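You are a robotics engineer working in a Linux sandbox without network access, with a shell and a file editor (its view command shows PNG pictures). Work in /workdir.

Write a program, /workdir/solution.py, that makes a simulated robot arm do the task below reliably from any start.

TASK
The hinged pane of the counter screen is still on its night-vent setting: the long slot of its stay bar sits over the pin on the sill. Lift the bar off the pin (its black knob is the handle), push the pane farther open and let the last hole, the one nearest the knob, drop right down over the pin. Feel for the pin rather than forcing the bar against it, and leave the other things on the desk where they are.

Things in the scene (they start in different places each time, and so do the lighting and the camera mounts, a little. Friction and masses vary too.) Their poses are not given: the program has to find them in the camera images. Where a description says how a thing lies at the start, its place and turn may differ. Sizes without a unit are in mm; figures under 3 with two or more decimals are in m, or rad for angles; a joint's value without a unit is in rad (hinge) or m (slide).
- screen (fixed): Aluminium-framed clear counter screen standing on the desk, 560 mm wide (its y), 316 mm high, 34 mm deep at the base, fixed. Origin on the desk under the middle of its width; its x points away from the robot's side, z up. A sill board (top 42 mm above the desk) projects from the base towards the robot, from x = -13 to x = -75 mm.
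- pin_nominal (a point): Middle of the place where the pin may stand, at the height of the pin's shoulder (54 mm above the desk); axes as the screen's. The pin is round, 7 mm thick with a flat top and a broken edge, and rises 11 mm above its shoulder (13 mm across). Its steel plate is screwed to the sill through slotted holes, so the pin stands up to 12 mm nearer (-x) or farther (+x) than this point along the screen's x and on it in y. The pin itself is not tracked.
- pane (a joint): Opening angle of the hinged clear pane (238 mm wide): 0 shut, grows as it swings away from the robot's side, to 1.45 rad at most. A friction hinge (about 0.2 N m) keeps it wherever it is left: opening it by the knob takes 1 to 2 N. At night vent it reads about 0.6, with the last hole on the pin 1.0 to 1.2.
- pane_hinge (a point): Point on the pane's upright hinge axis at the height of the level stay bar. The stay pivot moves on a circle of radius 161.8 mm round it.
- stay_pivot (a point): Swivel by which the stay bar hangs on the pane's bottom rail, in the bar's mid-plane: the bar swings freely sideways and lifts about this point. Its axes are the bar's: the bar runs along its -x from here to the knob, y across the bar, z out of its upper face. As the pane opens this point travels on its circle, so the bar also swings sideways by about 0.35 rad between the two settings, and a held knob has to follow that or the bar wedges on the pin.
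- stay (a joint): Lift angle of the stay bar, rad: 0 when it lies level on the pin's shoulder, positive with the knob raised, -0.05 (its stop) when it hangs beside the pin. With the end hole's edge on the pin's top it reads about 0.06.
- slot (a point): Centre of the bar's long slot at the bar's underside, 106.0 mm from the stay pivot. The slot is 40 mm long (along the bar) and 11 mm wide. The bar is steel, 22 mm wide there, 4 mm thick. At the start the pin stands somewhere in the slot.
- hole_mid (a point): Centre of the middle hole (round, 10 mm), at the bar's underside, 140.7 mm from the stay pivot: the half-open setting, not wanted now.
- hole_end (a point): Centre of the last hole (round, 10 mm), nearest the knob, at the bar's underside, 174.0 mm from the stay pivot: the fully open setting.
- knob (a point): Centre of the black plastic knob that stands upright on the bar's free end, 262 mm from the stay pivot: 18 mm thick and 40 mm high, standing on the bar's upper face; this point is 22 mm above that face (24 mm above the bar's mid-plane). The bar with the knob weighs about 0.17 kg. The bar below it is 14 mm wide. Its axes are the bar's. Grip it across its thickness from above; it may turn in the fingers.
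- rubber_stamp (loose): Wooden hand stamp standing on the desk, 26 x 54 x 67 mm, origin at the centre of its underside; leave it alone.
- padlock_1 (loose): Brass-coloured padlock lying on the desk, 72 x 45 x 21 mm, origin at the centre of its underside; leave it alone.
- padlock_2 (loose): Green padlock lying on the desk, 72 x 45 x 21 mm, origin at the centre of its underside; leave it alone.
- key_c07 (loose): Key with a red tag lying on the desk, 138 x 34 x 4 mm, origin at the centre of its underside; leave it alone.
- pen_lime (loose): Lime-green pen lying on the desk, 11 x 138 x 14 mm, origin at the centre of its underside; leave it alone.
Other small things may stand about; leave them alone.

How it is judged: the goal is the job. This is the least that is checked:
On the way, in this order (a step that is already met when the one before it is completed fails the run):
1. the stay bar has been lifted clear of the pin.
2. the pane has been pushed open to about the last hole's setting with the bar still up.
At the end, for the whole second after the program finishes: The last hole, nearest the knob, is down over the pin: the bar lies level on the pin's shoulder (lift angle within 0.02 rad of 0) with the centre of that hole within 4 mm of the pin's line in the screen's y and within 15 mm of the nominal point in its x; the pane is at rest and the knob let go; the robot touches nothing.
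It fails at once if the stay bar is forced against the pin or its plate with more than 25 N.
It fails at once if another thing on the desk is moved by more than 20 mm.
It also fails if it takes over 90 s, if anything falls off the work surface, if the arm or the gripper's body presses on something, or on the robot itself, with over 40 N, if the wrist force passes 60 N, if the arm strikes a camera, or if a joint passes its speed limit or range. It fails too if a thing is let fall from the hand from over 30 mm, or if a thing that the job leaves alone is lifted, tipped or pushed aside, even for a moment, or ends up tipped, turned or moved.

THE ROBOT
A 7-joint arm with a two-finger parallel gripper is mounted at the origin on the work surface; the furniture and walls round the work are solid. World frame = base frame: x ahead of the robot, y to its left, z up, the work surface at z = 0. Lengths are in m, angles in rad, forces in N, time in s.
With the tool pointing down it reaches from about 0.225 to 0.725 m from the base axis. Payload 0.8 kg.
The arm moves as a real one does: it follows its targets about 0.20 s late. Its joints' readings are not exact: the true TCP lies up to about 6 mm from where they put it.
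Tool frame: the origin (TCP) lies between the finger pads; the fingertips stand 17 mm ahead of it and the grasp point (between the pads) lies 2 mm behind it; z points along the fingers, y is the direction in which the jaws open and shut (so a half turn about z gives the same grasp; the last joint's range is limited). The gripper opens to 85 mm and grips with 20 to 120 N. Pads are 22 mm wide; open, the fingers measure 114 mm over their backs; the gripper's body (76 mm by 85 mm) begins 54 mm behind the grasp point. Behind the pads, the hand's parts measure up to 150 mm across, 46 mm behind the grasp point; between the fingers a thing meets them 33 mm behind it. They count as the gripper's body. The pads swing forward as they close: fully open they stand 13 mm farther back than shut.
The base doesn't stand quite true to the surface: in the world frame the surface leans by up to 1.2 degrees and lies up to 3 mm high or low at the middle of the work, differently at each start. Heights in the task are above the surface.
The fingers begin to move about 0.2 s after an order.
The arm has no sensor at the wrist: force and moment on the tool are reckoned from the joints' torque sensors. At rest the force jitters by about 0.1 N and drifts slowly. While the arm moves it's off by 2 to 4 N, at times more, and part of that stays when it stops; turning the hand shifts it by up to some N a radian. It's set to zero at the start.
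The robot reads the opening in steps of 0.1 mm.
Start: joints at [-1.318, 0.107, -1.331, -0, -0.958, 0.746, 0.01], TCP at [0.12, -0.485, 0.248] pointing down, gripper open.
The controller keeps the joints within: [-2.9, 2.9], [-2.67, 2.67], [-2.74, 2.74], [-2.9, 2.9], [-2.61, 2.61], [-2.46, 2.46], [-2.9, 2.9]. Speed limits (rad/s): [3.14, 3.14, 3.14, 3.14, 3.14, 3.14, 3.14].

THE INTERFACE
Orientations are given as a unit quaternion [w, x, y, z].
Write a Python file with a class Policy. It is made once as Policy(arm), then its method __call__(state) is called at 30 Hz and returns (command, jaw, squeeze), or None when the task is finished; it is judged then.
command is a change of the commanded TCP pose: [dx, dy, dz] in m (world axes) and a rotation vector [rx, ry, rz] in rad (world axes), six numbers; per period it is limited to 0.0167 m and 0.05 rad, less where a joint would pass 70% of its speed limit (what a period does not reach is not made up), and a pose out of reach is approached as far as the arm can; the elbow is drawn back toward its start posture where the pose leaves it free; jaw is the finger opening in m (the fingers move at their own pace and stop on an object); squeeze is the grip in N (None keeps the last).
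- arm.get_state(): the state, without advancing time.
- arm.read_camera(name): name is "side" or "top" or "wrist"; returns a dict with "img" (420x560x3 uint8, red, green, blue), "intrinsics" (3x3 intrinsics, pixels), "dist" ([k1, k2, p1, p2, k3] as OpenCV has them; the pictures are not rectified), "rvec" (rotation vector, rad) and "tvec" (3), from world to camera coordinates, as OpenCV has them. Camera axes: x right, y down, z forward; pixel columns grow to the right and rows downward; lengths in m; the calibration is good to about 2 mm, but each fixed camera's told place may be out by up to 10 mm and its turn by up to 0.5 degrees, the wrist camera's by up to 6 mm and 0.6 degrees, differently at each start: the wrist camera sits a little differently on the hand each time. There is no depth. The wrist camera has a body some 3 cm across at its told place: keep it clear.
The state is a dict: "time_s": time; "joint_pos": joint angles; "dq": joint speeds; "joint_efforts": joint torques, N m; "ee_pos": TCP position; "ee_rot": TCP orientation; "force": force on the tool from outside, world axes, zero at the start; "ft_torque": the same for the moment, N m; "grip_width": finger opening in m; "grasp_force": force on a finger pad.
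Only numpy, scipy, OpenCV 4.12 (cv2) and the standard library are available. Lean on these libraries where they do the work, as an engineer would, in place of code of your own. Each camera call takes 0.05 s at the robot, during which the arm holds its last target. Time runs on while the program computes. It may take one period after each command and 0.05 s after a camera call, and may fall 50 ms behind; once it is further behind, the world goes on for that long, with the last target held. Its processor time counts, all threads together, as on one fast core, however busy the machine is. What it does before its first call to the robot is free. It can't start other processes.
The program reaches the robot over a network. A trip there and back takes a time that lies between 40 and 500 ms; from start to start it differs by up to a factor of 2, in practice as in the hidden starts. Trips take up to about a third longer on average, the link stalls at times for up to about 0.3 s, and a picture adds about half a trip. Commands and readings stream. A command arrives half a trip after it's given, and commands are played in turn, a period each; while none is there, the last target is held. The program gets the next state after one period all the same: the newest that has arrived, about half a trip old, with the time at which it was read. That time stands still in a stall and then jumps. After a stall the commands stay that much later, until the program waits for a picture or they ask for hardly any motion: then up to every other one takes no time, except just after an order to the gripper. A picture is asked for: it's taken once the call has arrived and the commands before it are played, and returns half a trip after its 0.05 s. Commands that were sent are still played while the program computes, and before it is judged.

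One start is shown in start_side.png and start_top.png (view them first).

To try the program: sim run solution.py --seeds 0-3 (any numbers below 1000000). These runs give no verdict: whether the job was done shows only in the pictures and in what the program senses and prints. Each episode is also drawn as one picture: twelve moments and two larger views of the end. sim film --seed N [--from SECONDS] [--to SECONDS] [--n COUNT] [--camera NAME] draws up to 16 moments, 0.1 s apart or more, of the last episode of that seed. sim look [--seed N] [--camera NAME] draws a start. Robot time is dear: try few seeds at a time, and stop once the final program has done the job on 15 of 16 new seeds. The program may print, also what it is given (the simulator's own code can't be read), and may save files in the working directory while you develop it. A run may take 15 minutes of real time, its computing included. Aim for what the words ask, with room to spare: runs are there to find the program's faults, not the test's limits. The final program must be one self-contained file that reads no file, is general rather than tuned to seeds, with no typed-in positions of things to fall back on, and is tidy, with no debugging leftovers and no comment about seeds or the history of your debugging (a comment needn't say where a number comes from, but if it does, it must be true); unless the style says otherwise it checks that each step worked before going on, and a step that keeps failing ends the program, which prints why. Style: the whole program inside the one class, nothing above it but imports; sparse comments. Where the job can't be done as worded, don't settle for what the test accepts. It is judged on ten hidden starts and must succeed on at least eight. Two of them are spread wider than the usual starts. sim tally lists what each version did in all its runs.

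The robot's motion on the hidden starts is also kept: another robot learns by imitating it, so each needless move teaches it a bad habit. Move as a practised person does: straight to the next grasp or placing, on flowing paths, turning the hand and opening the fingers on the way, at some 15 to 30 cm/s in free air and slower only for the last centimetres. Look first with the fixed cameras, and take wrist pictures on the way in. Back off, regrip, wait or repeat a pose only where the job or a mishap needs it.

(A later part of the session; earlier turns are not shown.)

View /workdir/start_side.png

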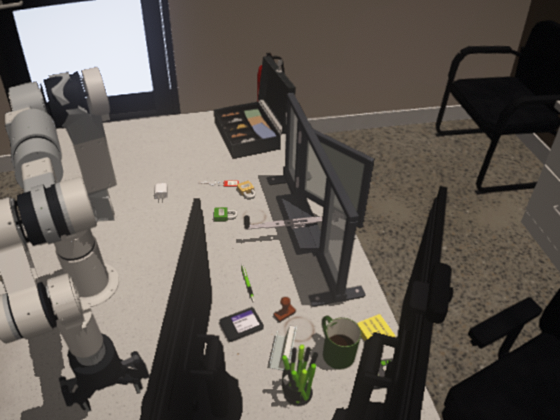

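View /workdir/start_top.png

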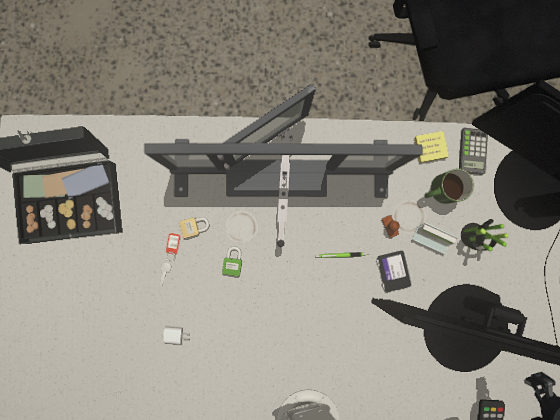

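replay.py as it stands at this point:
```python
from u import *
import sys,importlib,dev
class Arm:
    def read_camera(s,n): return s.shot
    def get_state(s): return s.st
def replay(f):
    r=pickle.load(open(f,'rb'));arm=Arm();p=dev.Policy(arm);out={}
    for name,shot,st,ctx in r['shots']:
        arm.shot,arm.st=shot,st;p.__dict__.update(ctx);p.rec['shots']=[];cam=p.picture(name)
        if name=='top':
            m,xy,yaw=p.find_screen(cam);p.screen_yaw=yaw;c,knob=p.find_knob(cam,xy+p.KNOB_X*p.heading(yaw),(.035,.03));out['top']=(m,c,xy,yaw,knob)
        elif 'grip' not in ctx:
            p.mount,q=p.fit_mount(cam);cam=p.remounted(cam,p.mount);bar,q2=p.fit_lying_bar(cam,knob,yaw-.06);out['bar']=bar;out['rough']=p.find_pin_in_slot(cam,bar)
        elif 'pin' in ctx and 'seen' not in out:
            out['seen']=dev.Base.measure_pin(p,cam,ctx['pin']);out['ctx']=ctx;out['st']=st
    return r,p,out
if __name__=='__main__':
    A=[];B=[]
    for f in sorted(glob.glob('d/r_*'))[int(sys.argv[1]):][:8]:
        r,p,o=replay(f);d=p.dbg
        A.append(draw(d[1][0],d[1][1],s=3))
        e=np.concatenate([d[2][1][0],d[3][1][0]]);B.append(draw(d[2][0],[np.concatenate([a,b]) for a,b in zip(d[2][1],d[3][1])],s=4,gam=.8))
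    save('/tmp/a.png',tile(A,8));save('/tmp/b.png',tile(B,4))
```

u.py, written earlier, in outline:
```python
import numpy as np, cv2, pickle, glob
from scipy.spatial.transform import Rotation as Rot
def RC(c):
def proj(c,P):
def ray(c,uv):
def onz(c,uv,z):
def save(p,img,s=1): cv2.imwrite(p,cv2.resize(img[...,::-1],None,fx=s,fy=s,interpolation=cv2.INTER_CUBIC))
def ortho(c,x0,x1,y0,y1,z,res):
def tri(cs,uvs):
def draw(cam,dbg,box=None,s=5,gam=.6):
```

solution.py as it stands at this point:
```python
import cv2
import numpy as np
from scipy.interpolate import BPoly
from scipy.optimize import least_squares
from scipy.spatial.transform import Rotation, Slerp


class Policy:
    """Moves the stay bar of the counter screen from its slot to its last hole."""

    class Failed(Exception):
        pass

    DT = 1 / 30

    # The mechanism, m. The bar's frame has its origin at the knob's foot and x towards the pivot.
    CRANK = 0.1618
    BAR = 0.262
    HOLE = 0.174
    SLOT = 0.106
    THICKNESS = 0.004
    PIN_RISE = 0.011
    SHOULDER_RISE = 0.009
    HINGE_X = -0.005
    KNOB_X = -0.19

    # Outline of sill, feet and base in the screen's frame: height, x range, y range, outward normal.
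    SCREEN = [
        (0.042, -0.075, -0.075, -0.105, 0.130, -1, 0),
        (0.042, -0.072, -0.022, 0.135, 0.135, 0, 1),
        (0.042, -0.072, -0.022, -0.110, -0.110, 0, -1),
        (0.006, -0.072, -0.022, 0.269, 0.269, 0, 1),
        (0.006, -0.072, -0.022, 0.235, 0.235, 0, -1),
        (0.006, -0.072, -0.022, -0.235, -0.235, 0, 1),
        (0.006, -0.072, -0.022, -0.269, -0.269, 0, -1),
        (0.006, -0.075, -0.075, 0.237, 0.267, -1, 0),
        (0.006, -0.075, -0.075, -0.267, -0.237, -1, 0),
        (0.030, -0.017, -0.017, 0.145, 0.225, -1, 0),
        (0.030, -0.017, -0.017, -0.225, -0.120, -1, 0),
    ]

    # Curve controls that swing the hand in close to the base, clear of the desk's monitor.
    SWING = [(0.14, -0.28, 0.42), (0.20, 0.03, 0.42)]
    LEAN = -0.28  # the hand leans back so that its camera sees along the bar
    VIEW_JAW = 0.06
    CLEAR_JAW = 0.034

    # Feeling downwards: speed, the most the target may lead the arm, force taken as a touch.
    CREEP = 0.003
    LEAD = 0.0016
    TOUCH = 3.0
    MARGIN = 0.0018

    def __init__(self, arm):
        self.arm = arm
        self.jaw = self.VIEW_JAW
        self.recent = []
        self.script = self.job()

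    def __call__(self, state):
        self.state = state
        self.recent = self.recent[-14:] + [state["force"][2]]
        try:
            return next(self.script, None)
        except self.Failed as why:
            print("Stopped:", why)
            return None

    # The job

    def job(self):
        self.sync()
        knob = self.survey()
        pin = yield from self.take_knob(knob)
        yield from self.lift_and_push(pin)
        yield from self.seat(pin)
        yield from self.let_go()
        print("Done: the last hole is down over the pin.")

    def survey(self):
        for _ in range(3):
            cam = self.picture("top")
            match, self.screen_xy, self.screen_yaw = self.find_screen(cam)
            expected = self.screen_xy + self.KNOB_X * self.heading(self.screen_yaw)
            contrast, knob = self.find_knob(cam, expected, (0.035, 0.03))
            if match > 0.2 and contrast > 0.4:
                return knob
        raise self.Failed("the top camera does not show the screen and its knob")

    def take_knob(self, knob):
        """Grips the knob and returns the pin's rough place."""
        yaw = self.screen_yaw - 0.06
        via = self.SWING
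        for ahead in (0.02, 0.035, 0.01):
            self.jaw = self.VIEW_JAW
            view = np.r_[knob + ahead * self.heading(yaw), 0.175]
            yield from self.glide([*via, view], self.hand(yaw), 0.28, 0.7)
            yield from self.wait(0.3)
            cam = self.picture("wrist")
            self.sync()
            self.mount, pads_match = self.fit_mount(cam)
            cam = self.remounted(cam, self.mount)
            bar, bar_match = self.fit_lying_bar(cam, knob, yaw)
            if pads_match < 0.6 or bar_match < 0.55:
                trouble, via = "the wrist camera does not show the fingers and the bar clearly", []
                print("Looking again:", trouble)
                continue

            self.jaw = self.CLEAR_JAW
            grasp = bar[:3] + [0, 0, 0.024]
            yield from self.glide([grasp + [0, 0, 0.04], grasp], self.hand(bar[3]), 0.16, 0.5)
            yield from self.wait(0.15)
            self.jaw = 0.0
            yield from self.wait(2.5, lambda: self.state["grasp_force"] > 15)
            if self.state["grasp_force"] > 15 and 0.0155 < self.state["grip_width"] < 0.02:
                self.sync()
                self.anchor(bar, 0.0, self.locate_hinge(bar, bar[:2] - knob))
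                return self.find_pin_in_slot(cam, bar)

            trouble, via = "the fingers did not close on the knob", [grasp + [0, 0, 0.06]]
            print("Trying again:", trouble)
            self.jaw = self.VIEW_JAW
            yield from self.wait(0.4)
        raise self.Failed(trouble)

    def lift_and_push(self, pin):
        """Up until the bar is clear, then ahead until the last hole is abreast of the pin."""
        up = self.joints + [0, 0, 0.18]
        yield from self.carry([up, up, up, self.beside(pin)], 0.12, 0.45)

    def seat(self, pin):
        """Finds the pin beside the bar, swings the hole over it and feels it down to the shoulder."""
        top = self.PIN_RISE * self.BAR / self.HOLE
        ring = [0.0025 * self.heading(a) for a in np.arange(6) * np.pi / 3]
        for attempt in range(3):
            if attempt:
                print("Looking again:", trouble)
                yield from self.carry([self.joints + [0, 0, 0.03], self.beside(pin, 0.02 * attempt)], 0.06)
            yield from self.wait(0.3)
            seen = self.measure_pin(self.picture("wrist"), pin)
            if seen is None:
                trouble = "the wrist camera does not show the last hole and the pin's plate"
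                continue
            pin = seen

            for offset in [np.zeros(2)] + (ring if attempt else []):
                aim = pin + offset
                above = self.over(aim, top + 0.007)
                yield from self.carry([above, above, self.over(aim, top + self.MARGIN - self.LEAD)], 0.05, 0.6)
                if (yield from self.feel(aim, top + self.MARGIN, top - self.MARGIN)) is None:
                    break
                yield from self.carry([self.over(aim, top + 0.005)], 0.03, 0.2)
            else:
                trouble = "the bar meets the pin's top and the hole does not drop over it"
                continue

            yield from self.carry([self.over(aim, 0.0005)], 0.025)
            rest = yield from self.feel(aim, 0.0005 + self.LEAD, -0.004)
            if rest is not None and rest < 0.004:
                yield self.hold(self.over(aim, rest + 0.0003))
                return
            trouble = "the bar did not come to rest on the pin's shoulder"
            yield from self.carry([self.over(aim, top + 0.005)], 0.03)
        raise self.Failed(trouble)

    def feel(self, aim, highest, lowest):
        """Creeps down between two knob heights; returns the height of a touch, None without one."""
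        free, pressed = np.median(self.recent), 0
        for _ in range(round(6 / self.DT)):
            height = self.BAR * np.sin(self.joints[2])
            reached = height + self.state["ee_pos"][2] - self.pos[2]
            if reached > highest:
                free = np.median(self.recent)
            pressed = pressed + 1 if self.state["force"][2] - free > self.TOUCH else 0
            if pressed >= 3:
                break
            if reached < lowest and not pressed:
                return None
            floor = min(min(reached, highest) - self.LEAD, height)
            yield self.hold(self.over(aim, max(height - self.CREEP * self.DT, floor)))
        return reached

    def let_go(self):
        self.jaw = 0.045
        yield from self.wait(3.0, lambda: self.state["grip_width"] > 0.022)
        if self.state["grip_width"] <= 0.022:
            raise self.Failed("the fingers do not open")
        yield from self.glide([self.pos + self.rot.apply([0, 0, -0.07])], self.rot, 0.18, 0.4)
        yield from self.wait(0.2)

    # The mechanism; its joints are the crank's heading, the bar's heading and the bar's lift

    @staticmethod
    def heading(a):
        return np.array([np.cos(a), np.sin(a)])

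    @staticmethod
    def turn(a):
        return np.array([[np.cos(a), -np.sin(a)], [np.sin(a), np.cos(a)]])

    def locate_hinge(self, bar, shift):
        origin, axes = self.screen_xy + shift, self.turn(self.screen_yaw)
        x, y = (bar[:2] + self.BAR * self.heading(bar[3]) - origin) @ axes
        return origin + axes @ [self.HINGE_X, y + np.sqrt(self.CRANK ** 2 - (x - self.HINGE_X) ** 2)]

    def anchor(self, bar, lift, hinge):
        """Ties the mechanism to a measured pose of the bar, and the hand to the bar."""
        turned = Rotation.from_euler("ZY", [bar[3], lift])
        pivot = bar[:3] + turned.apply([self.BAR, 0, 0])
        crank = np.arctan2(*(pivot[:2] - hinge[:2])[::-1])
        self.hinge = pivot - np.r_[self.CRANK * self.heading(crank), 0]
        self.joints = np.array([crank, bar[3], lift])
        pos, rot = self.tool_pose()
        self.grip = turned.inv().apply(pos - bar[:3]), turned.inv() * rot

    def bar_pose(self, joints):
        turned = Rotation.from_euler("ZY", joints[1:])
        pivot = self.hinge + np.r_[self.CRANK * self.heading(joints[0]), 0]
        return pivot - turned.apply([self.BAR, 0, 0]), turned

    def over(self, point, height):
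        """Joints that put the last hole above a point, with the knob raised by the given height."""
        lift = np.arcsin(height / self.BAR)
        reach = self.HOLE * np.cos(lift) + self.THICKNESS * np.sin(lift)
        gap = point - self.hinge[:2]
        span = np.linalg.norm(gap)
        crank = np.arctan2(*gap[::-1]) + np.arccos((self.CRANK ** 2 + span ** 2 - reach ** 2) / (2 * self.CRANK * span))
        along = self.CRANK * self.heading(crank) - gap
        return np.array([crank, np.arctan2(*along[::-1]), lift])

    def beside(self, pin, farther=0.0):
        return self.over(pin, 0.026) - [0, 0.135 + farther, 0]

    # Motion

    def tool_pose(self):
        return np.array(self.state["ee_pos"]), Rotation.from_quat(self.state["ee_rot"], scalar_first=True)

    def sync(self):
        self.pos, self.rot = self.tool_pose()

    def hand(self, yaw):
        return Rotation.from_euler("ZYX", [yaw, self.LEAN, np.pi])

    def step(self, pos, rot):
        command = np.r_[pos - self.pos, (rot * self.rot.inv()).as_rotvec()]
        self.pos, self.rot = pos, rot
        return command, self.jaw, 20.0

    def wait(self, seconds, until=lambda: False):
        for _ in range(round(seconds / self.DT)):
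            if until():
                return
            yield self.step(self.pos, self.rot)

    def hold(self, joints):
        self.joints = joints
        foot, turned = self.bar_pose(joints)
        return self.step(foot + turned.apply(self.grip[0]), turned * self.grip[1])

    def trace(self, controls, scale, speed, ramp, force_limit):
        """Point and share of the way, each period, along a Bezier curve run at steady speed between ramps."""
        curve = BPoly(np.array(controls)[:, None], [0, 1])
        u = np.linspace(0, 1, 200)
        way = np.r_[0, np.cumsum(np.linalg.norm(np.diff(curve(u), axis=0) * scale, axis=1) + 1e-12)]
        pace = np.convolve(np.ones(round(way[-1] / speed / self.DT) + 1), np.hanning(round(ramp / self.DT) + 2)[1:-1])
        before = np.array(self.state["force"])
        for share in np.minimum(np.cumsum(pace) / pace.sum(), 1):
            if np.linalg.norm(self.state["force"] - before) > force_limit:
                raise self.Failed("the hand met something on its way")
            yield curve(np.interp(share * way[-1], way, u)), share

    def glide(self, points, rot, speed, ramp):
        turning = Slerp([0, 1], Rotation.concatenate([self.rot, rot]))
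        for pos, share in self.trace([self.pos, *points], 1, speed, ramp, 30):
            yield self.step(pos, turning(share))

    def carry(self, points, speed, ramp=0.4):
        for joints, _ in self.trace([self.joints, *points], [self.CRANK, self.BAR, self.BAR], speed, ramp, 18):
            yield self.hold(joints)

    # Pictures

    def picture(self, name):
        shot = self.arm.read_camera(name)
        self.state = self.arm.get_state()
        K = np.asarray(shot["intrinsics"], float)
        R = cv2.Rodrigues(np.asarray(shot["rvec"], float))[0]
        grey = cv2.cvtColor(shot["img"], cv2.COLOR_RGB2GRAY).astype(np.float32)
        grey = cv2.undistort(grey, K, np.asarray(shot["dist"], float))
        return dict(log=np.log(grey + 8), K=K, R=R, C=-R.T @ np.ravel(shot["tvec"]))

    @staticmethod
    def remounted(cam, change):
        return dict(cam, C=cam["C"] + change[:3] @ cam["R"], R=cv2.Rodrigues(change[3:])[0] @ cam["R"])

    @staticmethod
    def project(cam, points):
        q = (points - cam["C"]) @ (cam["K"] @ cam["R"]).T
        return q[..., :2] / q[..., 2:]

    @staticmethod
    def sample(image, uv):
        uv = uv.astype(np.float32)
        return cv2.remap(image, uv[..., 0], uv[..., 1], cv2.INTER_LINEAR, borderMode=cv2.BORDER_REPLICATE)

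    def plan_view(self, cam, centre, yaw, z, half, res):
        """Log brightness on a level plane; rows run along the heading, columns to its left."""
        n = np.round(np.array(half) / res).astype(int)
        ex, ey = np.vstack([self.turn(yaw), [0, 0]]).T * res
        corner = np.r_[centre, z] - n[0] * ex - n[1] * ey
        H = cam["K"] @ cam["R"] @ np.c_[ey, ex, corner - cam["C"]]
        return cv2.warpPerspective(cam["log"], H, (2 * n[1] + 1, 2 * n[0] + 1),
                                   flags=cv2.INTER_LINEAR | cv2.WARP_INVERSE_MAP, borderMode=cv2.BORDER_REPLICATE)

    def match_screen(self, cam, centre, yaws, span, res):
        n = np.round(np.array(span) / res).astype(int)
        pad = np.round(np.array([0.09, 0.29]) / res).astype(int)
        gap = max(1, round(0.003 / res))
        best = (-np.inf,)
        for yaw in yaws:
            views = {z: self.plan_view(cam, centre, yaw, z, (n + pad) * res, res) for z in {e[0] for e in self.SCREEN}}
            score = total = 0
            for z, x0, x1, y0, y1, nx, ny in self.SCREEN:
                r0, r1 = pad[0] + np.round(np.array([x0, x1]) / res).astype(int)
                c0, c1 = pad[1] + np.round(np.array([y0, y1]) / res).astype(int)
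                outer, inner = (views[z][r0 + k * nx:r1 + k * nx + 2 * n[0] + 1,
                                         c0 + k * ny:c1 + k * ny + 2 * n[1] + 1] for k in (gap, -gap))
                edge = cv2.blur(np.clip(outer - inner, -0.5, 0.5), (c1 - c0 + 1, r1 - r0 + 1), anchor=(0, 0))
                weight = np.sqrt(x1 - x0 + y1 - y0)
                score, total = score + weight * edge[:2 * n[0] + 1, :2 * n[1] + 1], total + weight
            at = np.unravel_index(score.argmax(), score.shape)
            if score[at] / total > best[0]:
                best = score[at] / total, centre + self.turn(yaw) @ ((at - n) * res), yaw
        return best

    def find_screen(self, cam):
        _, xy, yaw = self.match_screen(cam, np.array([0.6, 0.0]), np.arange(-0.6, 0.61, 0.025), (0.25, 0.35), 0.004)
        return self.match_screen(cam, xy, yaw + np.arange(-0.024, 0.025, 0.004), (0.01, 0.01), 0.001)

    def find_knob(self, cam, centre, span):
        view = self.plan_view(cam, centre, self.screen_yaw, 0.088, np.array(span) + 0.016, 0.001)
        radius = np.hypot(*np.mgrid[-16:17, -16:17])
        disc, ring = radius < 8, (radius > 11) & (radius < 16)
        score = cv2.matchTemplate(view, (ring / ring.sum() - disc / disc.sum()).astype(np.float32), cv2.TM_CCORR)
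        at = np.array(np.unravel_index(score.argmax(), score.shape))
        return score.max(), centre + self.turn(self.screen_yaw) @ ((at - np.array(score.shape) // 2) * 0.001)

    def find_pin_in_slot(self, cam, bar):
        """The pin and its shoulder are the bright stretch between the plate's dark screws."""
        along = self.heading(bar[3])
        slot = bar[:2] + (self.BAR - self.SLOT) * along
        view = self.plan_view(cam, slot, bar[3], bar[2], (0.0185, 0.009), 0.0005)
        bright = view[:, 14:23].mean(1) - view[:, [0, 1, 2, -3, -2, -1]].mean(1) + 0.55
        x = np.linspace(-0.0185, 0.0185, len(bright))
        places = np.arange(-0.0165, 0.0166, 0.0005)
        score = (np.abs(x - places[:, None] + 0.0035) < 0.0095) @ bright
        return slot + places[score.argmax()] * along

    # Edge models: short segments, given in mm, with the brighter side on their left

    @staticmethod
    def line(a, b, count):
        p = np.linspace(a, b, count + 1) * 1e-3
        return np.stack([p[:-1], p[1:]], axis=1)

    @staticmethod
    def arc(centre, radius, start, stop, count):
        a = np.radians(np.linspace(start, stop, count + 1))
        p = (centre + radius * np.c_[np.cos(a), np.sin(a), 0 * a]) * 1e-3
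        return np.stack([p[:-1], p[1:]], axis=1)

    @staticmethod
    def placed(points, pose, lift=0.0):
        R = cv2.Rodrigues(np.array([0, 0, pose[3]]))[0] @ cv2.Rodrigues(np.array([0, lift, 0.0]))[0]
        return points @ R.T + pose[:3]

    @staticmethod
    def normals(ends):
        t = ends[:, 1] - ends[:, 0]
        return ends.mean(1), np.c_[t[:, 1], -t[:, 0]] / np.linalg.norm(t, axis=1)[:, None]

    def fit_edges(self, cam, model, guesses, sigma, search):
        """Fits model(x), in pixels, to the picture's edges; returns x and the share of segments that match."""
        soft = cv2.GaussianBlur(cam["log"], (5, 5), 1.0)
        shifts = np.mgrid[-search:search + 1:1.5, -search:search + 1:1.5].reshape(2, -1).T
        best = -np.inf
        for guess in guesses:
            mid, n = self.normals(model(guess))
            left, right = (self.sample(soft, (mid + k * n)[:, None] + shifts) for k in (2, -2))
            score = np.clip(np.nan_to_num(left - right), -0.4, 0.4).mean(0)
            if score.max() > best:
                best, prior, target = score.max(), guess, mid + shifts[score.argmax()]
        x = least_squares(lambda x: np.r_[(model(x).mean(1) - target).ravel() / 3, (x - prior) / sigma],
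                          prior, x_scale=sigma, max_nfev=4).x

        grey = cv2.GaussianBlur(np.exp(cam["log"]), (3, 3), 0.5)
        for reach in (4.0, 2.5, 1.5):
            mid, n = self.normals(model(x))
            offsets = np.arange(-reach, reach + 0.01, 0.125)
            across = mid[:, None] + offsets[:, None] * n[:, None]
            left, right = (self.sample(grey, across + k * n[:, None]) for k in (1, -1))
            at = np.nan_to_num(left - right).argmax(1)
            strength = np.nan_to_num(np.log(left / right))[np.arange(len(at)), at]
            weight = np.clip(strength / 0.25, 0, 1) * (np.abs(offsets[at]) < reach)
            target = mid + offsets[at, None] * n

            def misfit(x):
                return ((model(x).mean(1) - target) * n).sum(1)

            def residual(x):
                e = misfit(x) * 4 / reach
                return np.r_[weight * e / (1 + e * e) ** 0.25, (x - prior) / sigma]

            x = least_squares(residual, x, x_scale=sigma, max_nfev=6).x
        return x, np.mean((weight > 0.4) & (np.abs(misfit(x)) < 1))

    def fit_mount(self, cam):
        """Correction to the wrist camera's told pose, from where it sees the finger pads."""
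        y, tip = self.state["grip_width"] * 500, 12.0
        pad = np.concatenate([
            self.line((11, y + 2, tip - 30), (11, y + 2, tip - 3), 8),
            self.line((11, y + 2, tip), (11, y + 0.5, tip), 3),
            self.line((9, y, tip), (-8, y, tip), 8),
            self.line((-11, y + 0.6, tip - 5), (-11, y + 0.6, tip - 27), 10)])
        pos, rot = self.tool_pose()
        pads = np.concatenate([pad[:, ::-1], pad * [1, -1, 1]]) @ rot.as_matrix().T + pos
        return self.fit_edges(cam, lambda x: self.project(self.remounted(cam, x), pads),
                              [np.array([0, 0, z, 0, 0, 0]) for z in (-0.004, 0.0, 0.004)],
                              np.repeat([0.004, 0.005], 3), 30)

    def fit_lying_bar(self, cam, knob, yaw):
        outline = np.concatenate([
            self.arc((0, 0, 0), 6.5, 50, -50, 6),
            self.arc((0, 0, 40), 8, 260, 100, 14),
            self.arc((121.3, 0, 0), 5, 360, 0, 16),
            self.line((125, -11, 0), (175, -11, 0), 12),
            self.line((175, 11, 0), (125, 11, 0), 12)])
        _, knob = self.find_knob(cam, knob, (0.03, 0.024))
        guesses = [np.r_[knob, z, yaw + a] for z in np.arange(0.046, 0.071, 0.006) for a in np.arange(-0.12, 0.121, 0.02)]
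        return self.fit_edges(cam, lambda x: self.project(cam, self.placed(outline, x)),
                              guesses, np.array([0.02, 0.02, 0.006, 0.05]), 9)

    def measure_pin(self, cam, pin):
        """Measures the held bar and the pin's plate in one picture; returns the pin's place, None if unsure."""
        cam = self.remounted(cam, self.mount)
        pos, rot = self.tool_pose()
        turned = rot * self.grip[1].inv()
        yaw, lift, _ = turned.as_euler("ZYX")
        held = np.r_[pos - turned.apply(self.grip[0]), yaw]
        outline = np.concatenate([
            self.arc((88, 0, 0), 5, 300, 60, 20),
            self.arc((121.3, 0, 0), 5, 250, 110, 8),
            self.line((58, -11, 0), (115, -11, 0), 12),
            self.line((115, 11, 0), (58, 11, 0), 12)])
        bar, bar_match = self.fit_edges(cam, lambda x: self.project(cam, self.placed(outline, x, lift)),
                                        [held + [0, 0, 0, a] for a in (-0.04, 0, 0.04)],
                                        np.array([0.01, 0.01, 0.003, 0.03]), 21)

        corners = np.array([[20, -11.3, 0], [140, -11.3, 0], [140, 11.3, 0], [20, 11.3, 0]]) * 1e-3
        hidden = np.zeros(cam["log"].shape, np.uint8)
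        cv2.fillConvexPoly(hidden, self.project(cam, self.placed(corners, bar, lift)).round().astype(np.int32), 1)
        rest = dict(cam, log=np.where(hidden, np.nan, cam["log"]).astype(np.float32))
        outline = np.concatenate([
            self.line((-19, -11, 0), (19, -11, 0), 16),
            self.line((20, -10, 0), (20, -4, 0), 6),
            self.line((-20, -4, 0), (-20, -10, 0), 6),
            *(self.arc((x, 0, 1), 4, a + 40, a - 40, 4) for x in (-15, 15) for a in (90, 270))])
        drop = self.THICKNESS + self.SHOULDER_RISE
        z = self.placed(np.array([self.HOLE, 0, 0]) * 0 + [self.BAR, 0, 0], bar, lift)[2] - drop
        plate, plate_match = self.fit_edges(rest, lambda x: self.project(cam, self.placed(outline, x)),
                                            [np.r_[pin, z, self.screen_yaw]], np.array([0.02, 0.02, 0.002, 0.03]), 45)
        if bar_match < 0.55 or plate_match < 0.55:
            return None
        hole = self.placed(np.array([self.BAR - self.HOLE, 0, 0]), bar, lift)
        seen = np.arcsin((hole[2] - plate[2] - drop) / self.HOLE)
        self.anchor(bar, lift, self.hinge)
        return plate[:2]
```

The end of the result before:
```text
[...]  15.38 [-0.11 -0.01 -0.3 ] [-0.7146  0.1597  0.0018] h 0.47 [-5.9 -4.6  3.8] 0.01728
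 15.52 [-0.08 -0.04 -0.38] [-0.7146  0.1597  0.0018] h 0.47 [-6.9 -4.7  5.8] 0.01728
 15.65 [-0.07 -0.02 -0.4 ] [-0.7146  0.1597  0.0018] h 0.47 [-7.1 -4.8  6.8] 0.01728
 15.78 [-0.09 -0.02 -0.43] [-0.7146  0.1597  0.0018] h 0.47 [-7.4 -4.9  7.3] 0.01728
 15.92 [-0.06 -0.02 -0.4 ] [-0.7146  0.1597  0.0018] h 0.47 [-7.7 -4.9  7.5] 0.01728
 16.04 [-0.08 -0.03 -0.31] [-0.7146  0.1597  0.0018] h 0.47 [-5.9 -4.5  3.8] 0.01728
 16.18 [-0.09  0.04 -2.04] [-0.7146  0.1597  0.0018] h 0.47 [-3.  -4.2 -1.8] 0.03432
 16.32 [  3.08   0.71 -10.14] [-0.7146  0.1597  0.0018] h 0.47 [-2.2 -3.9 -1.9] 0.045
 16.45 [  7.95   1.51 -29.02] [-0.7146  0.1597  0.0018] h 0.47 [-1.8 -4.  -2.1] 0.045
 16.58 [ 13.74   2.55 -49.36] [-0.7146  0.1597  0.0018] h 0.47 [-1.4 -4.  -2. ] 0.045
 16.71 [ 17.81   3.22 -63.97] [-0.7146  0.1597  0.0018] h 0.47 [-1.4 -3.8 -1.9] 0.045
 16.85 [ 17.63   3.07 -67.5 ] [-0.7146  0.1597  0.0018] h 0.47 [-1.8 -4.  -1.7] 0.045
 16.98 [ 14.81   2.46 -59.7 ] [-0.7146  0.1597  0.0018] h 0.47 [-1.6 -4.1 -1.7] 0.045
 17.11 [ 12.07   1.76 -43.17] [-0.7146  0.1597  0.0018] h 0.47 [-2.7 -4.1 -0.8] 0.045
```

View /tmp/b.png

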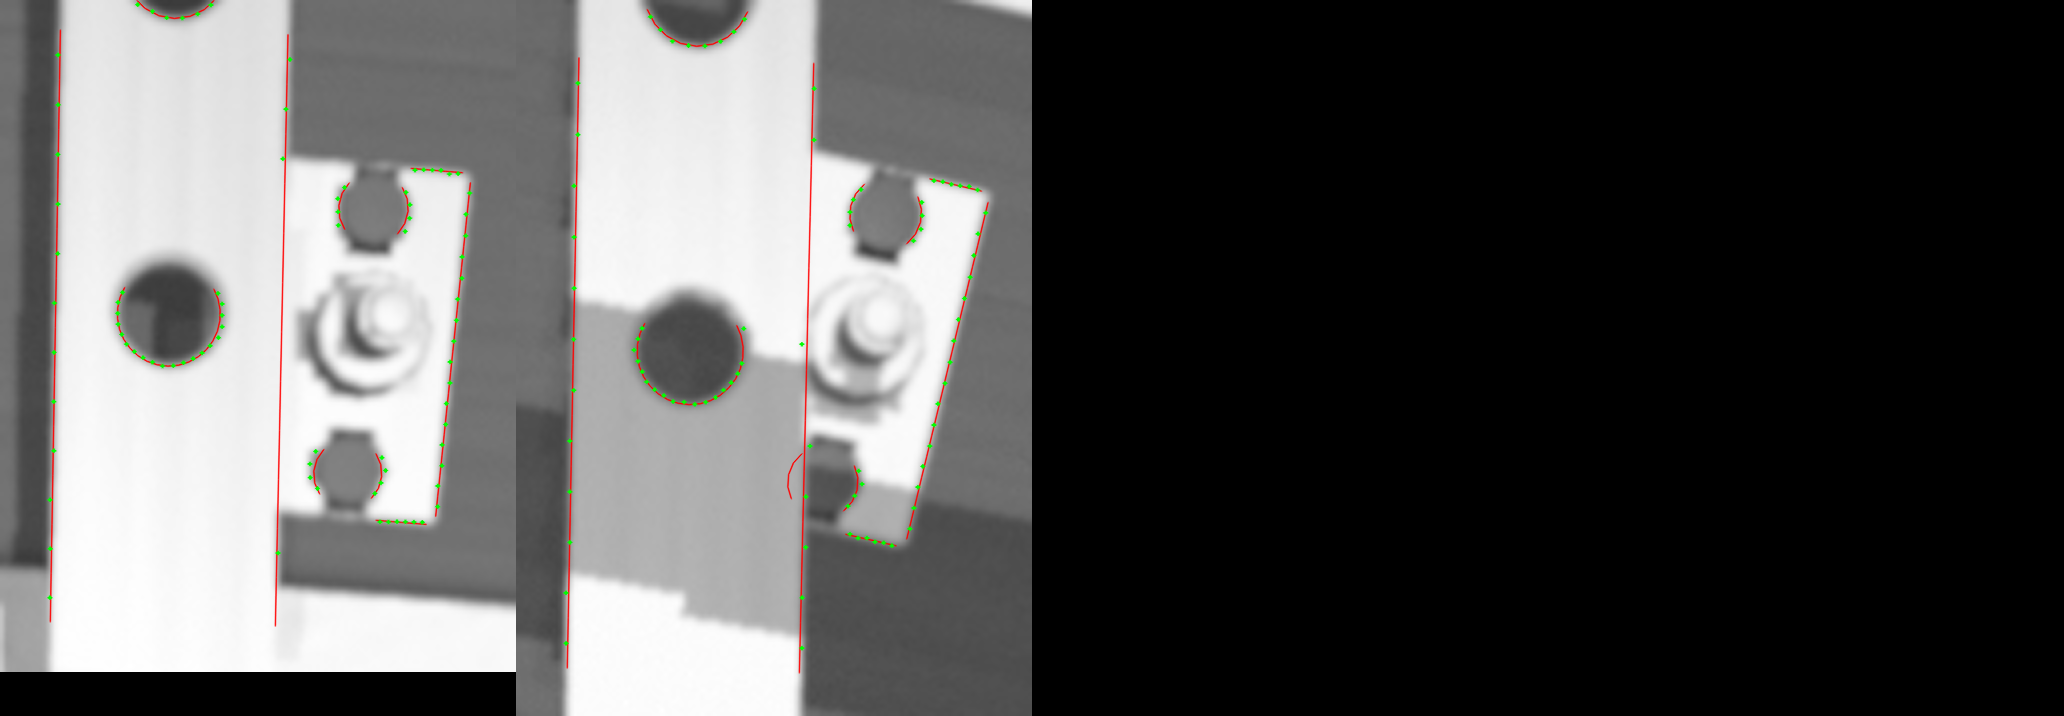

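```bash
cd /workdir; sed -i 's/LEAD = 0.0016/LEAD = 0.0013/' solution.py; python3 mkdev.py; sim run dev.py --seeds 7-12 | grep -v drawn
cat > stats.py <<'E'
from replay import *
for f in sorted(glob.glob('d/r_*'))[int(sys.argv[1]):]:
    r,p,o=replay(f);m,c,xy,yaw,knob=o['top'];d=p.dbg;bar0,bar1,pl=d[1][2],d[2][2],d[3][2]
    ctx=o['ctx'];lift=p.joints[2]
    hole=p.placed(np.array([.088,0,0]),bar1,lift)
    seen=(hole[2]-pl[2]-.013)*262/174;kin=.262*np.sin(lift)
    rest=[e[1] for e in r['ev'] if e[0]=='feel'][-1]
    S=p.turn(pl[3]);org=xy+bar0[:2]-knob
    p0=(bar0[:2]+.262*p.heading(bar0[3])-org)@S;p1=(bar1[:2]+.262*np.cos(lift)*p.heading(bar1[3])-org)@S
    g=p1-p0;h=(p0+p1)/2+np.array([-g[1],g[0]])/np.linalg.norm(g)*np.sqrt(.1618**2-g@g/4)
    L=[l for l in r['log'] if l[2] is not None and l[0]['time_s']<o['st']['time_s']]
    P=np.array([l[0]['ee_pos'] for l in L]);P-=P[0];fw=P[:,:2]@p.heading(bar0[3]);lat=P[:,:2]@p.heading(bar0[3]+np.pi/2)
    i=np.argmax(P[:,2]>.0335);F=np.array([l[0]['force'] for l in L]);F=np.linalg.norm(F-F[0],axis=1).max()
    pin=(pl[:2]-org)@S
    print('top %.2f %.2f q'%(m,c),np.round([x[3] for x in d],2),'rest %.2f vis %.2f'%(rest*1e3,(kin-seen)*1e3),'hinge',(h*1e3).round(0),'pin',(pin*1e3).round(1),'rough',((o['rough']-pl[:2])@S*1e3).round(1),'dyaw %.3f %.3f'%(pl[3]-yaw,bar1[3]-ctx['joints'][1]),'clear fw %.1f lat %.1f peak %.1f F %.1f'%(fw[i]*1e3-5.3,lat[i]*1e3,P[:,2].max()*1e3,F),'knoberr',((bar0[:2]-knob)*1e3).round(0), 'grip',(p.grip[0]*1e3).round(1))
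E
python3 stats.py 0
```

```text
seed 7: ran (18.62 s, 0.13 s of it while the program computed)
  peaks (forces smoothed over 0.04 s; joint_speed as a share of its limit): {'wrist_N': 9.66, 'joint_speed': 0.49}
  printed:
    pin rough [0.55123964 0.15180501] seen [0.5512764  0.15238847] t 9.9583
    feel 11.36-13.26 None
    feel 14.19-15.12 0.0008622085511336003
    Done: the last hole is down over the pin.
    fit [ 0.0012 -0.0017  0.0033 -0.0059  0.0007 -0.0029] 1.0
    fit [ 0.4039  0.1655  0.0558 -0.0924] 0.98
    fit [0.4598 0.17   0.0853 0.0458] 0.87
    fit [ 0.5513  0.1524  0.0429 -0.0633] 0.91
seed 8: ran (17.85 s, 0.12 s of it while the program computed)
  peaks (forces smoothed over 0.04 s; joint_speed as a share of its limit): {'wrist_N': 8.69, 'joint_speed': 0.47}
  printed:
    pin rough [0.6003281 0.1826783] seen [0.59999839 0.1833008 ] t 9.9667
    feel 11.40-12.94 None
    feel 13.88-14.50 0.001012059448093558
    Done: the last hole is down over the pin.
    fit [ 0.0008 -0.0044  0.0025 -0.0058  0.0021  0.0073] 1.0
    fit [ 0.4333  0.1834  0.0539 -0.0043] 1.0
    fit [0.5062 0.1803 0.0821 0.2591] 1.0
    fit [0.6    0.1833 0.0402 0.0773] 0.93
seed 9: ran (17.81 s, 0.14 s of it while the program computed)
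  peaks (forces smoothed over 0.04 s; joint_speed as a share of its limit): {'wrist_N': 8.49, 'joint_speed': 0.46}
  printed:
    pin rough [0.57775288 0.11961646] seen [0.578119   0.11959129] t 9.625
    feel 11.09-12.76 None
    feel 13.70-14.53 0.000566960676791281
    Done: the last hole is down over the pin.
    fit [-0.0027 -0.0023  0.003  -0.0012  0.0001 -0.0009] 0.95
    fit [ 0.4143  0.1224  0.0547 -0.0173] 1.0
    fit [0.4833 0.1195 0.0825 0.2259] 0.9
    fit [0.5781 0.1196 0.0398 0.0775] 0.86
seed 10: ran (19.34 s, 0.12 s of it while the program computed)
  peaks (forces smoothed over 0.04 s; joint_speed as a share of its limit): {'wrist_N': 8.81, 'joint_speed': 0.44}
  printed:
    pin rough [0.61298908 0.06752061] seen [0.61330891 0.06734215] t 10.0667
    feel 11.49-13.32 None
    feel 14.27-15.78 -0.00011044792538682235
    Done: the last hole is down over the pin.
    fit [ 0.0027 -0.0046 -0.0019 -0.0016 -0.0042 -0.0021] 1.0
    fit [ 0.459   0.0889  0.0551 -0.1382] 1.0
    fit [0.5212 0.0844 0.0831 0.049 ] 0.87
    fit [ 0.6133  0.0673  0.0402 -0.0763] 1.0
seed 11: ran (17.67 s, 0.12 s of it while the program computed)
  peaks (forces smoothed over 0.04 s; joint_speed as a share of its limit): {'wrist_N': 8.12, 'joint_speed': 0.5}
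  printed:
    pin rough [0.54134016 0.14621413] seen [0.54118239 0.14684246] t 9.6417
    feel 11.03-12.71 None
    feel 13.64-14.21 0.001461140217602172
    Done: the last hole is down over the pin.
    fit [-0.0019 -0.0055 -0.0014 -0.0039  0.0044  0.003 ] 1.0
    fit [ 0.3997  0.1658  0.0517 -0.1373] 0.92
    fit [ 0.4513  0.1704  0.0793 -0.0233] 0.83
    fit [ 0.5412  0.1468  0.0384 -0.1094] 1.0
seed 12: ran (17.9 s, 0.12 s of it while the program computed)
  peaks (forces smoothed over 0.04 s; joint_speed as a share of its limit): {'wrist_N': 8.82, 'joint_speed': 0.48}
  printed:
    pin rough [0.55907319 0.1529499 ] seen [0.55850133 0.15391414] t 9.825
    feel 11.22-12.96 None
    feel 13.89-14.43 0.0019243955364332127
    Done: the last hole is down over the pin.
    fit [-0.0014 -0.0005  0.006  -0.0048 -0.0073  0.0003] 0.95
    fit [ 0.4115  0.1693  0.0556 -0.1103] 0.95
    fit [0.4673 0.1718 0.0843 0.0416] 0.83
    fit [ 0.5585  0.1539  0.0434 -0.0715] 0.95
6 run
top 0.46 1.12 q [0.97 0.93 0.81 0.86] rest 0.17 vis -4.67 hinge [ -1. 134.] pin [-45.8  -4.5] rough [0.3 1.2] dyaw 0.008 -0.018 clear fw 2.3 lat -0.7 peak 37.2 F 3.0 knoberr [3. 2.] grip [ 2.4 -0.3 22.1]
top 0.35 0.75 q [0.95 0.95 0.83 0.89] rest 0.03 vis -3.01 hinge [ -0. 129.] pin [-23.3  -8.9] rough [-1.3 -1.4] dyaw -0.004 -0.027 clear fw 3.8 lat -1.9 peak 37.8 F 3.5 knoberr [3. 8.] grip [ 2.   0.2 22.7]
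top 0.41 1.27 q [1.   0.98 0.87 0.91] rest 0.86 vis -4.75 hinge [ -1. 134.] pin [-40.1  -5.8] rough [ 0.  -0.6] dyaw -0.000 -0.019 clear fw 4.2 lat -1.2 peak 37.4 F 4.4 knoberr [-2.  5.] grip [ 1.8 -0.4 20.8]
top 0.39 1.11 q [1.   1.   1.   0.93] rest 1.01 vis -3.52 hinge [  0. 136.] pin [-25.7  -2. ] rough [ 0.3 -0.6] dyaw 0.010 -0.026 clear fw 3.8 lat -1.9 peak 38.1 F 4.1 knoberr [4. 9.] grip [ 2.4 -0.6 21.4]
top 0.43 1.18 q [0.95 1.   0.9  0.86] rest 0.57 vis -4.85 hinge [  0. 135.] pin [-29.7  -2.7] rough [-0.4  0.1] dyaw 0.015 -0.023 clear fw 3.5 lat -1.7 peak 37.9 F 5.0 knoberr [-7. -2.] grip [ 2.9  0.3 22.3]
top 0.39 0.74 q [1.   1.   0.87 1.  ] rest -0.11 vis -5.59 hinge [  2. 132.] pin [-33.5  -7.6] rough [-0.3  0.2] dyaw 0.012 -0.025 clear fw 3.7 lat -1.9 peak 37.4 F 5.0 knoberr [ 3. -1.] grip [ 1.8 -0.2 21.9]
top 0.45 1.35 q [1.   0.92 0.83 1.  ] rest 1.46 vis -2.45 hinge [ -2. 133.] pin [-44.3  -5.6] rough [ 0.2 -0.6] dyaw -0.001 -0.016 clear fw 2.4 lat -1.6 peak 37.3 F 4.2 knoberr [15.  5.] grip [ 1.5 -0.2 22.2]
top 0.41 1.24 q [0.95 0.95 0.83 0.95] rest 1.92 vis -2.59 hinge [ -4. 132.] pin [-40.3  -4.4] rough [ 0.6 -0.9] dyaw 0.007 -0.009 clear fw 3.0 lat -1.8 peak 37.6 F 5.7 knoberr [ 2. -4.] grip [ 2.2 -0.  21.4]
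```

```bash
cd /workdir; cat > kin.py <<'E'
from u import *
from scipy.optimize import least_squares
def fk(q,g,sg):
    R=Rot.identity(len(q));p=np.zeros((len(q),3));out=[]
    offs=[(0,0,0),(g[0],0,g[1]),(g[2],0,g[3]),(g[4],g[9],g[5]),(g[10],0,0),(g[6],g[11],g[7]),(g[12],g[13],g[8])]
    for i,a in enumerate('zyyzyyz'):
        p=p+R.apply(offs[i]);R=R*Rot.from_euler(a,(sg[i]*q[:,i])[:,None]);out.append((p,R))
    return out
if __name__=='__main__':
    L=[l[0] for f in sorted(glob.glob('d/r_*')) for l in pickle.load(open(f,'rb'))['log'][::10]]
    q=np.array([l['joint_pos'] for l in L]);P=np.array([l['ee_pos'] for l in L]);Q=Rot.from_quat([l['ee_rot'] for l in L],scalar_first=True)
    import itertools
    best=[]
    for s4,s7 in itertools.product((1,-1),repeat=2):
        sg=[1,1,-1,s4,-1,1,s7];R=fk(q,np.zeros(14),sg)[-1][1];D=R.inv()*Q;best.append(((D*D.mean().inv()).magnitude().mean(),sg,D.mean().as_rotvec()))
    best.sort(key=lambda b:b[0]);print(best);sg=best[0][1]
    r=least_squares(lambda g:np.r_[(fk(q,g,sg)[-1][0]-P).ravel(),g*1e-3],np.zeros(14));print(r.x,np.abs(r.fun).max())
    pickle.dump((r.x,sg,best[0][2]),open('d/kin.pkl','wb'))
    print(q.min(0),q.max(0))
    for i in (0,-1): print([o[0][i] for o in fk(q,r.x,sg)])
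E
python3 kin.py; sim film --seed 6 --from 4.5 --to 15 --n 4 --camera top;  sim film --seed 6 --from 2.0 --to 4.2 --n 12 --camera top
```

```text
[(np.float64(7.06658713488038e-16), [1, 1, -1, 1, -1, 1, 1], array([0.    , 0.    , 3.1416])), (np.float64(0.13787597824335382), [1, 1, -1, -1, -1, 1, 1], array([-0.0871, -0.0904,  3.1122])), (np.float64(0.5262540677375304), [1, 1, -1, -1, -1, 1, -1], array([-0.    ,  0.1055, -2.8092])), (np.float64(0.5492575426839833), [1, 1, -1, 1, -1, 1, -1], array([-0.    , -0.    , -2.7808]))]
[-0.      0.2798  0.      0.3001 -0.      0.3925 -0.      0.1164  0.2968  0.0055  0.     -0.0053  0.     -0.0053] 0.00039248602324849855
[-1.3181 -0.8134 -2.0919 -0.2053 -1.3674  0.1954 -0.4067] [ 0.5702  0.1404 -1.3306  0.1134 -0.7275  0.7577  0.8002]
[array([0., 0., 0.]), array([-0.    ,  0.    ,  0.2798]), array([ 0.0087, -0.0335,  0.5779]), array([ 0.1115, -0.4097,  0.6222]), array([ 0.1115, -0.4097,  0.6222]), array([ 0.1258, -0.4855,  0.5349]), array([ 0.1193, -0.48  ,  0.2382])]
[array([0., 0., 0.]), array([-0.    , -0.    ,  0.2798]), array([-0.0229, -0.0077,  0.579 ]), array([0.3345, 0.118 , 0.4763]), array([0.3345, 0.118 , 0.4763]), array([0.3917, 0.1279, 0.3753]), array([0.4705, 0.137 , 0.0893])]
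picture: /workdir/pics/part_0_6.png
picture: /workdir/pics/part_1_6.png
```

View /workdir/pics/part_0_6.png

View /workdir/pics/part_1_6.png

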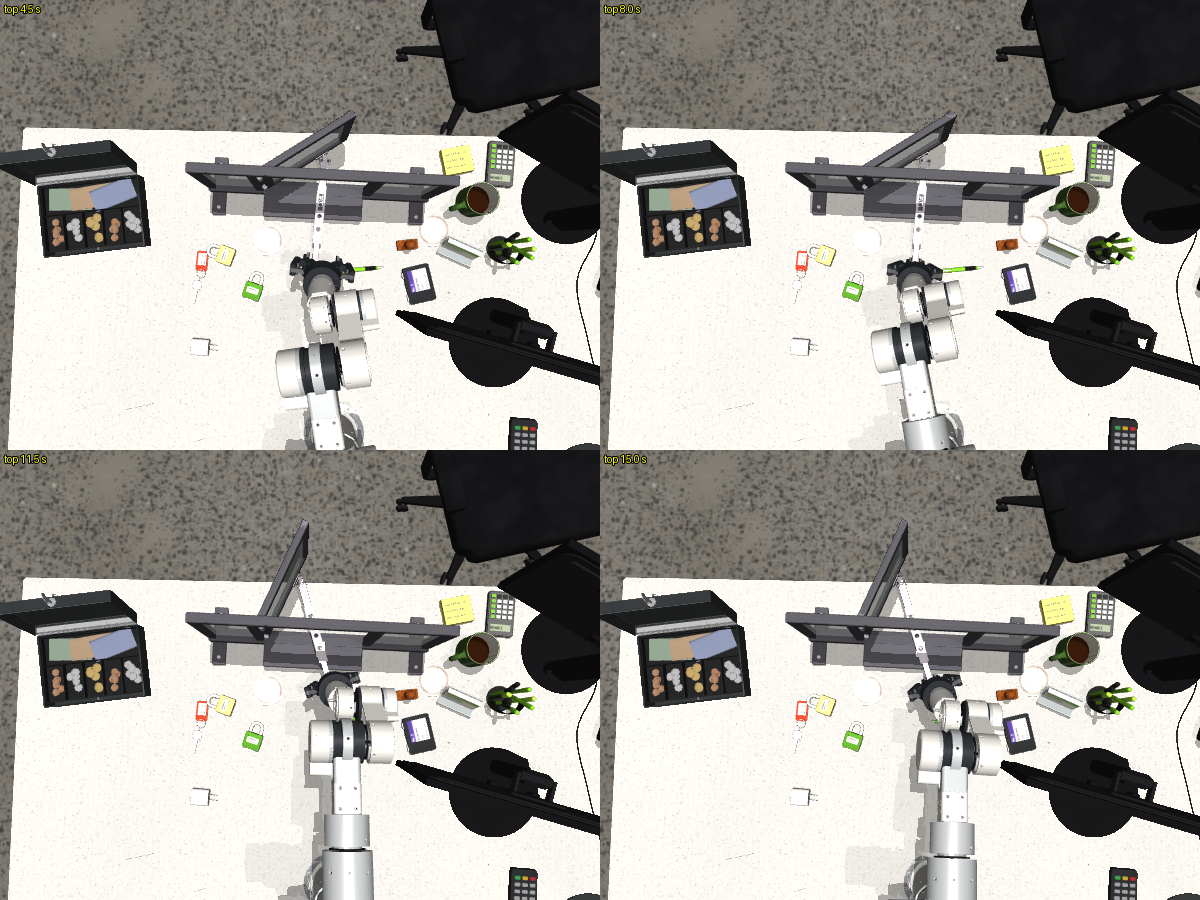

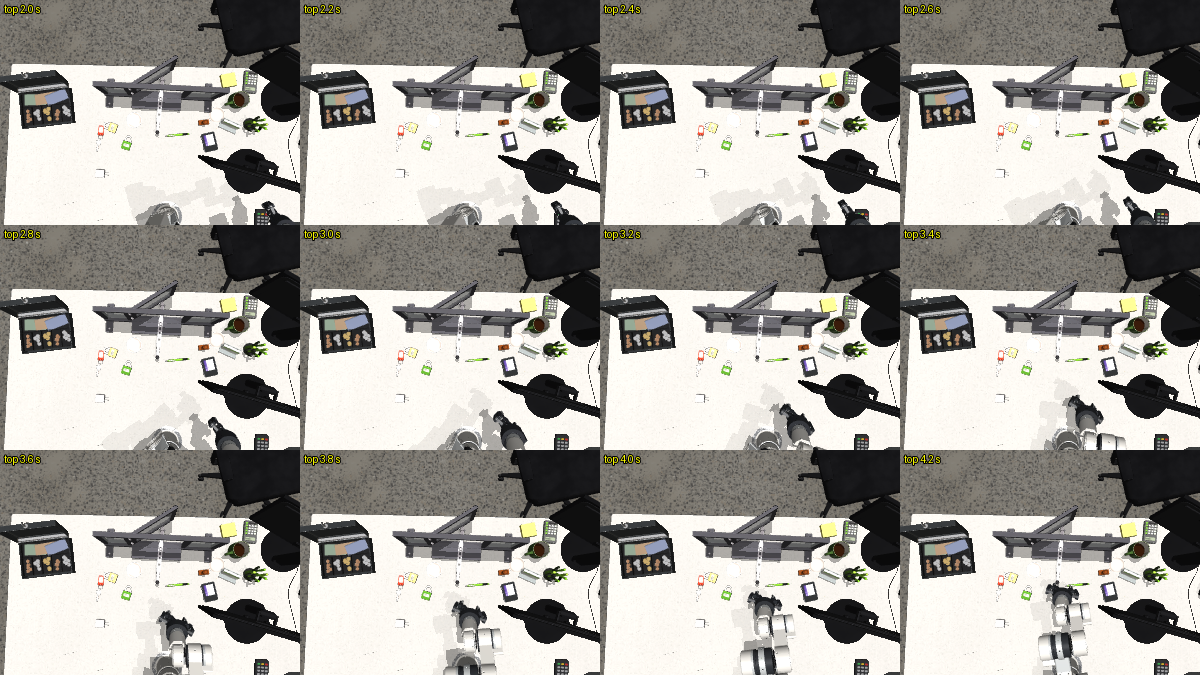

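```bash
cd /workdir; cat > mc.py <<'E'
from u import *
from scipy.interpolate import BPoly
a,b=np.array([.322,-.14]),np.array([.205,-.64])
def clear(P):
    t=np.clip((P[...,:2]-a)@(b-a)/((b-a)@(b-a)),0,1);dxy=np.linalg.norm(P[...,:2]-(a+t[...,None]*(b-a)),axis=-1)
    return np.hypot(np.maximum(dxy-.01,0),np.maximum(P[...,2]-.39,0))
th=np.linspace(0,6.28,16)
def body(tcp,yaw,lean):
    R=Rot.from_euler('ZYX',[yaw,lean,np.pi]).as_matrix();z=R[:,2];J=tcp-.297*z
    ax=np.cross(z,np.r_[J[:2],0]);ax/=np.linalg.norm(ax);ax*=-np.sign(np.cross(np.r_[J[:2],0],ax)[2]);e=np.cross(ax,z)
    P=[J+s*ax+.04*(np.cos(t)*z+np.sin(t)*e) for s in (0,.05,.097) for t in th]
    P+=[tcp+R@v for v in [(x,y,zz) for x in(-.02,.02) for y,zz in((.07,-.046),(-.07,-.046),(.045,.01),(-.045,.01))]+[(.095,0,-.126)]]
    return clear(np.array(P)).min()
rng=np.random.default_rng(0);H=lambda t:np.array([np.cos(t),np.sin(t)])
for w in (1,1.5,2):
  out=[]
  for i in range(300):
    x,y,yaw=np.array([.615,.12,0])+w*np.array([.032,.07,.125])*rng.uniform(-1,1,3);px=rng.uniform(-.047,-.023)
    o=np.array([x,y]);knob=o-.19*H(yaw)+.004*H(yaw+1.57);pin=o+px*H(yaw)-.005*H(yaw+1.57);hy=yaw+.29+(px+.035)*6
    C=BPoly(np.array([(.12,-.48,.243),(.14,-.28,.42),(.2,.03,.42),(*(knob+.02*H(yaw)),.18)])[:,None],[0,1]);us=np.linspace(.3,1,12)
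    out.append([min(body(C(u),-1.33+u*(yaw+1.27),-.28*u) for u in us),body(np.r_[knob,.08],yaw-.06,-.28),body(np.r_[pin-.088*H(hy),.08],hy,-.28),body(np.r_[pin-.107*H(hy),.147],hy,-.28)])
  out=np.array(out);print(w,'min',out.min(0),'p5',np.percentile(out,5,axis=0),'touch',(out.min(1)<.003).mean())
E
python3 mc.py; python3 -c "
from u import *
for f in sorted(glob.glob('d/r_*')):
    r=pickle.load(open(f,'rb'));L=[l for l in r['log'] if l[2] is not None];z0=L[0][0]['ee_pos'][2]
    Fe=[l for l in L if l[3]=='feel'];rest=r['ev'][-1][1]
    P=np.array([l[0]['ee_pos'] for l in L]);P-=P[0];h=L[0][2][1];fw=P[:,:2]@[np.cos(h),np.sin(h)]
    print('rest %.2f direct %.2f'%(rest*1e3,(Fe[-1][0]['ee_pos'][2]-z0)*1e3),'settle %.2f'%((L[8][0]['ee_pos'][2]-z0)*1e3),'fw at z',[round((np.interp(z,P[:np.argmax(P[:,2]),2],fw[:np.argmax(P[:,2])])-.022*z/.262-z*z/.524)*1e3,1) for z in (.01,.02,.024,.028,.033)],'Fpeak %.1f'%(max(l[0]['force'][2] for l in L[-70:])-Fe[-12][0]['force'][2]))
"
```

```text
1 min [0.05   0.0623 0.0368 0.0277] p5 [0.0598 0.0817 0.0585 0.0468] touch 0.0
1.5 min [0.0312 0.0191 0.0075 0.0052] p5 [0.0519 0.0576 0.0403 0.0304] touch 0.0
2 min [0.0076 0.     0.     0.    ] p5 [0.0357 0.028  0.0183 0.0105] touch 0.03333333333333333
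rest 0.17 direct -0.25 settle -0.13 fw at z [np.float64(-0.6), np.float64(-0.5), np.float64(-0.4), np.float64(-0.1), np.float64(2.2)] Fpeak 8.6
rest 0.03 direct -0.81 settle -0.15 fw at z [np.float64(-0.7), np.float64(-0.6), np.float64(-0.5), np.float64(-0.1), np.float64(2.0)] Fpeak 9.5
rest 0.86 direct 0.45 settle -0.08 fw at z [np.float64(-0.5), np.float64(-0.5), np.float64(-0.4), np.float64(-0.1), np.float64(2.0)] Fpeak 9.0
rest 1.01 direct 0.08 settle -0.18 fw at z [np.float64(-0.6), np.float64(79.5), np.float64(78.2), np.float64(76.8), np.float64(74.7)] Fpeak 7.9
rest 0.57 direct -0.21 settle -0.14 fw at z [np.float64(-0.7), np.float64(76.1), np.float64(74.8), np.float64(73.3), np.float64(71.2)] Fpeak 8.5
rest -0.11 direct -0.60 settle -0.13 fw at z [np.float64(-0.9), np.float64(-0.7), np.float64(-0.6), np.float64(-0.3), np.float64(2.1)] Fpeak 7.6
rest 1.46 direct 0.95 settle -0.14 fw at z [np.float64(-0.2), np.float64(-0.1), np.float64(-0.1), np.float64(0.2), np.float64(2.1)] Fpeak 8.4
rest 1.92 direct 1.63 settle -0.13 fw at z [np.float64(-0.1), np.float64(-0.1), np.float64(-0.0), np.float64(0.2), np.float64(2.1)] Fpeak 8.1
```

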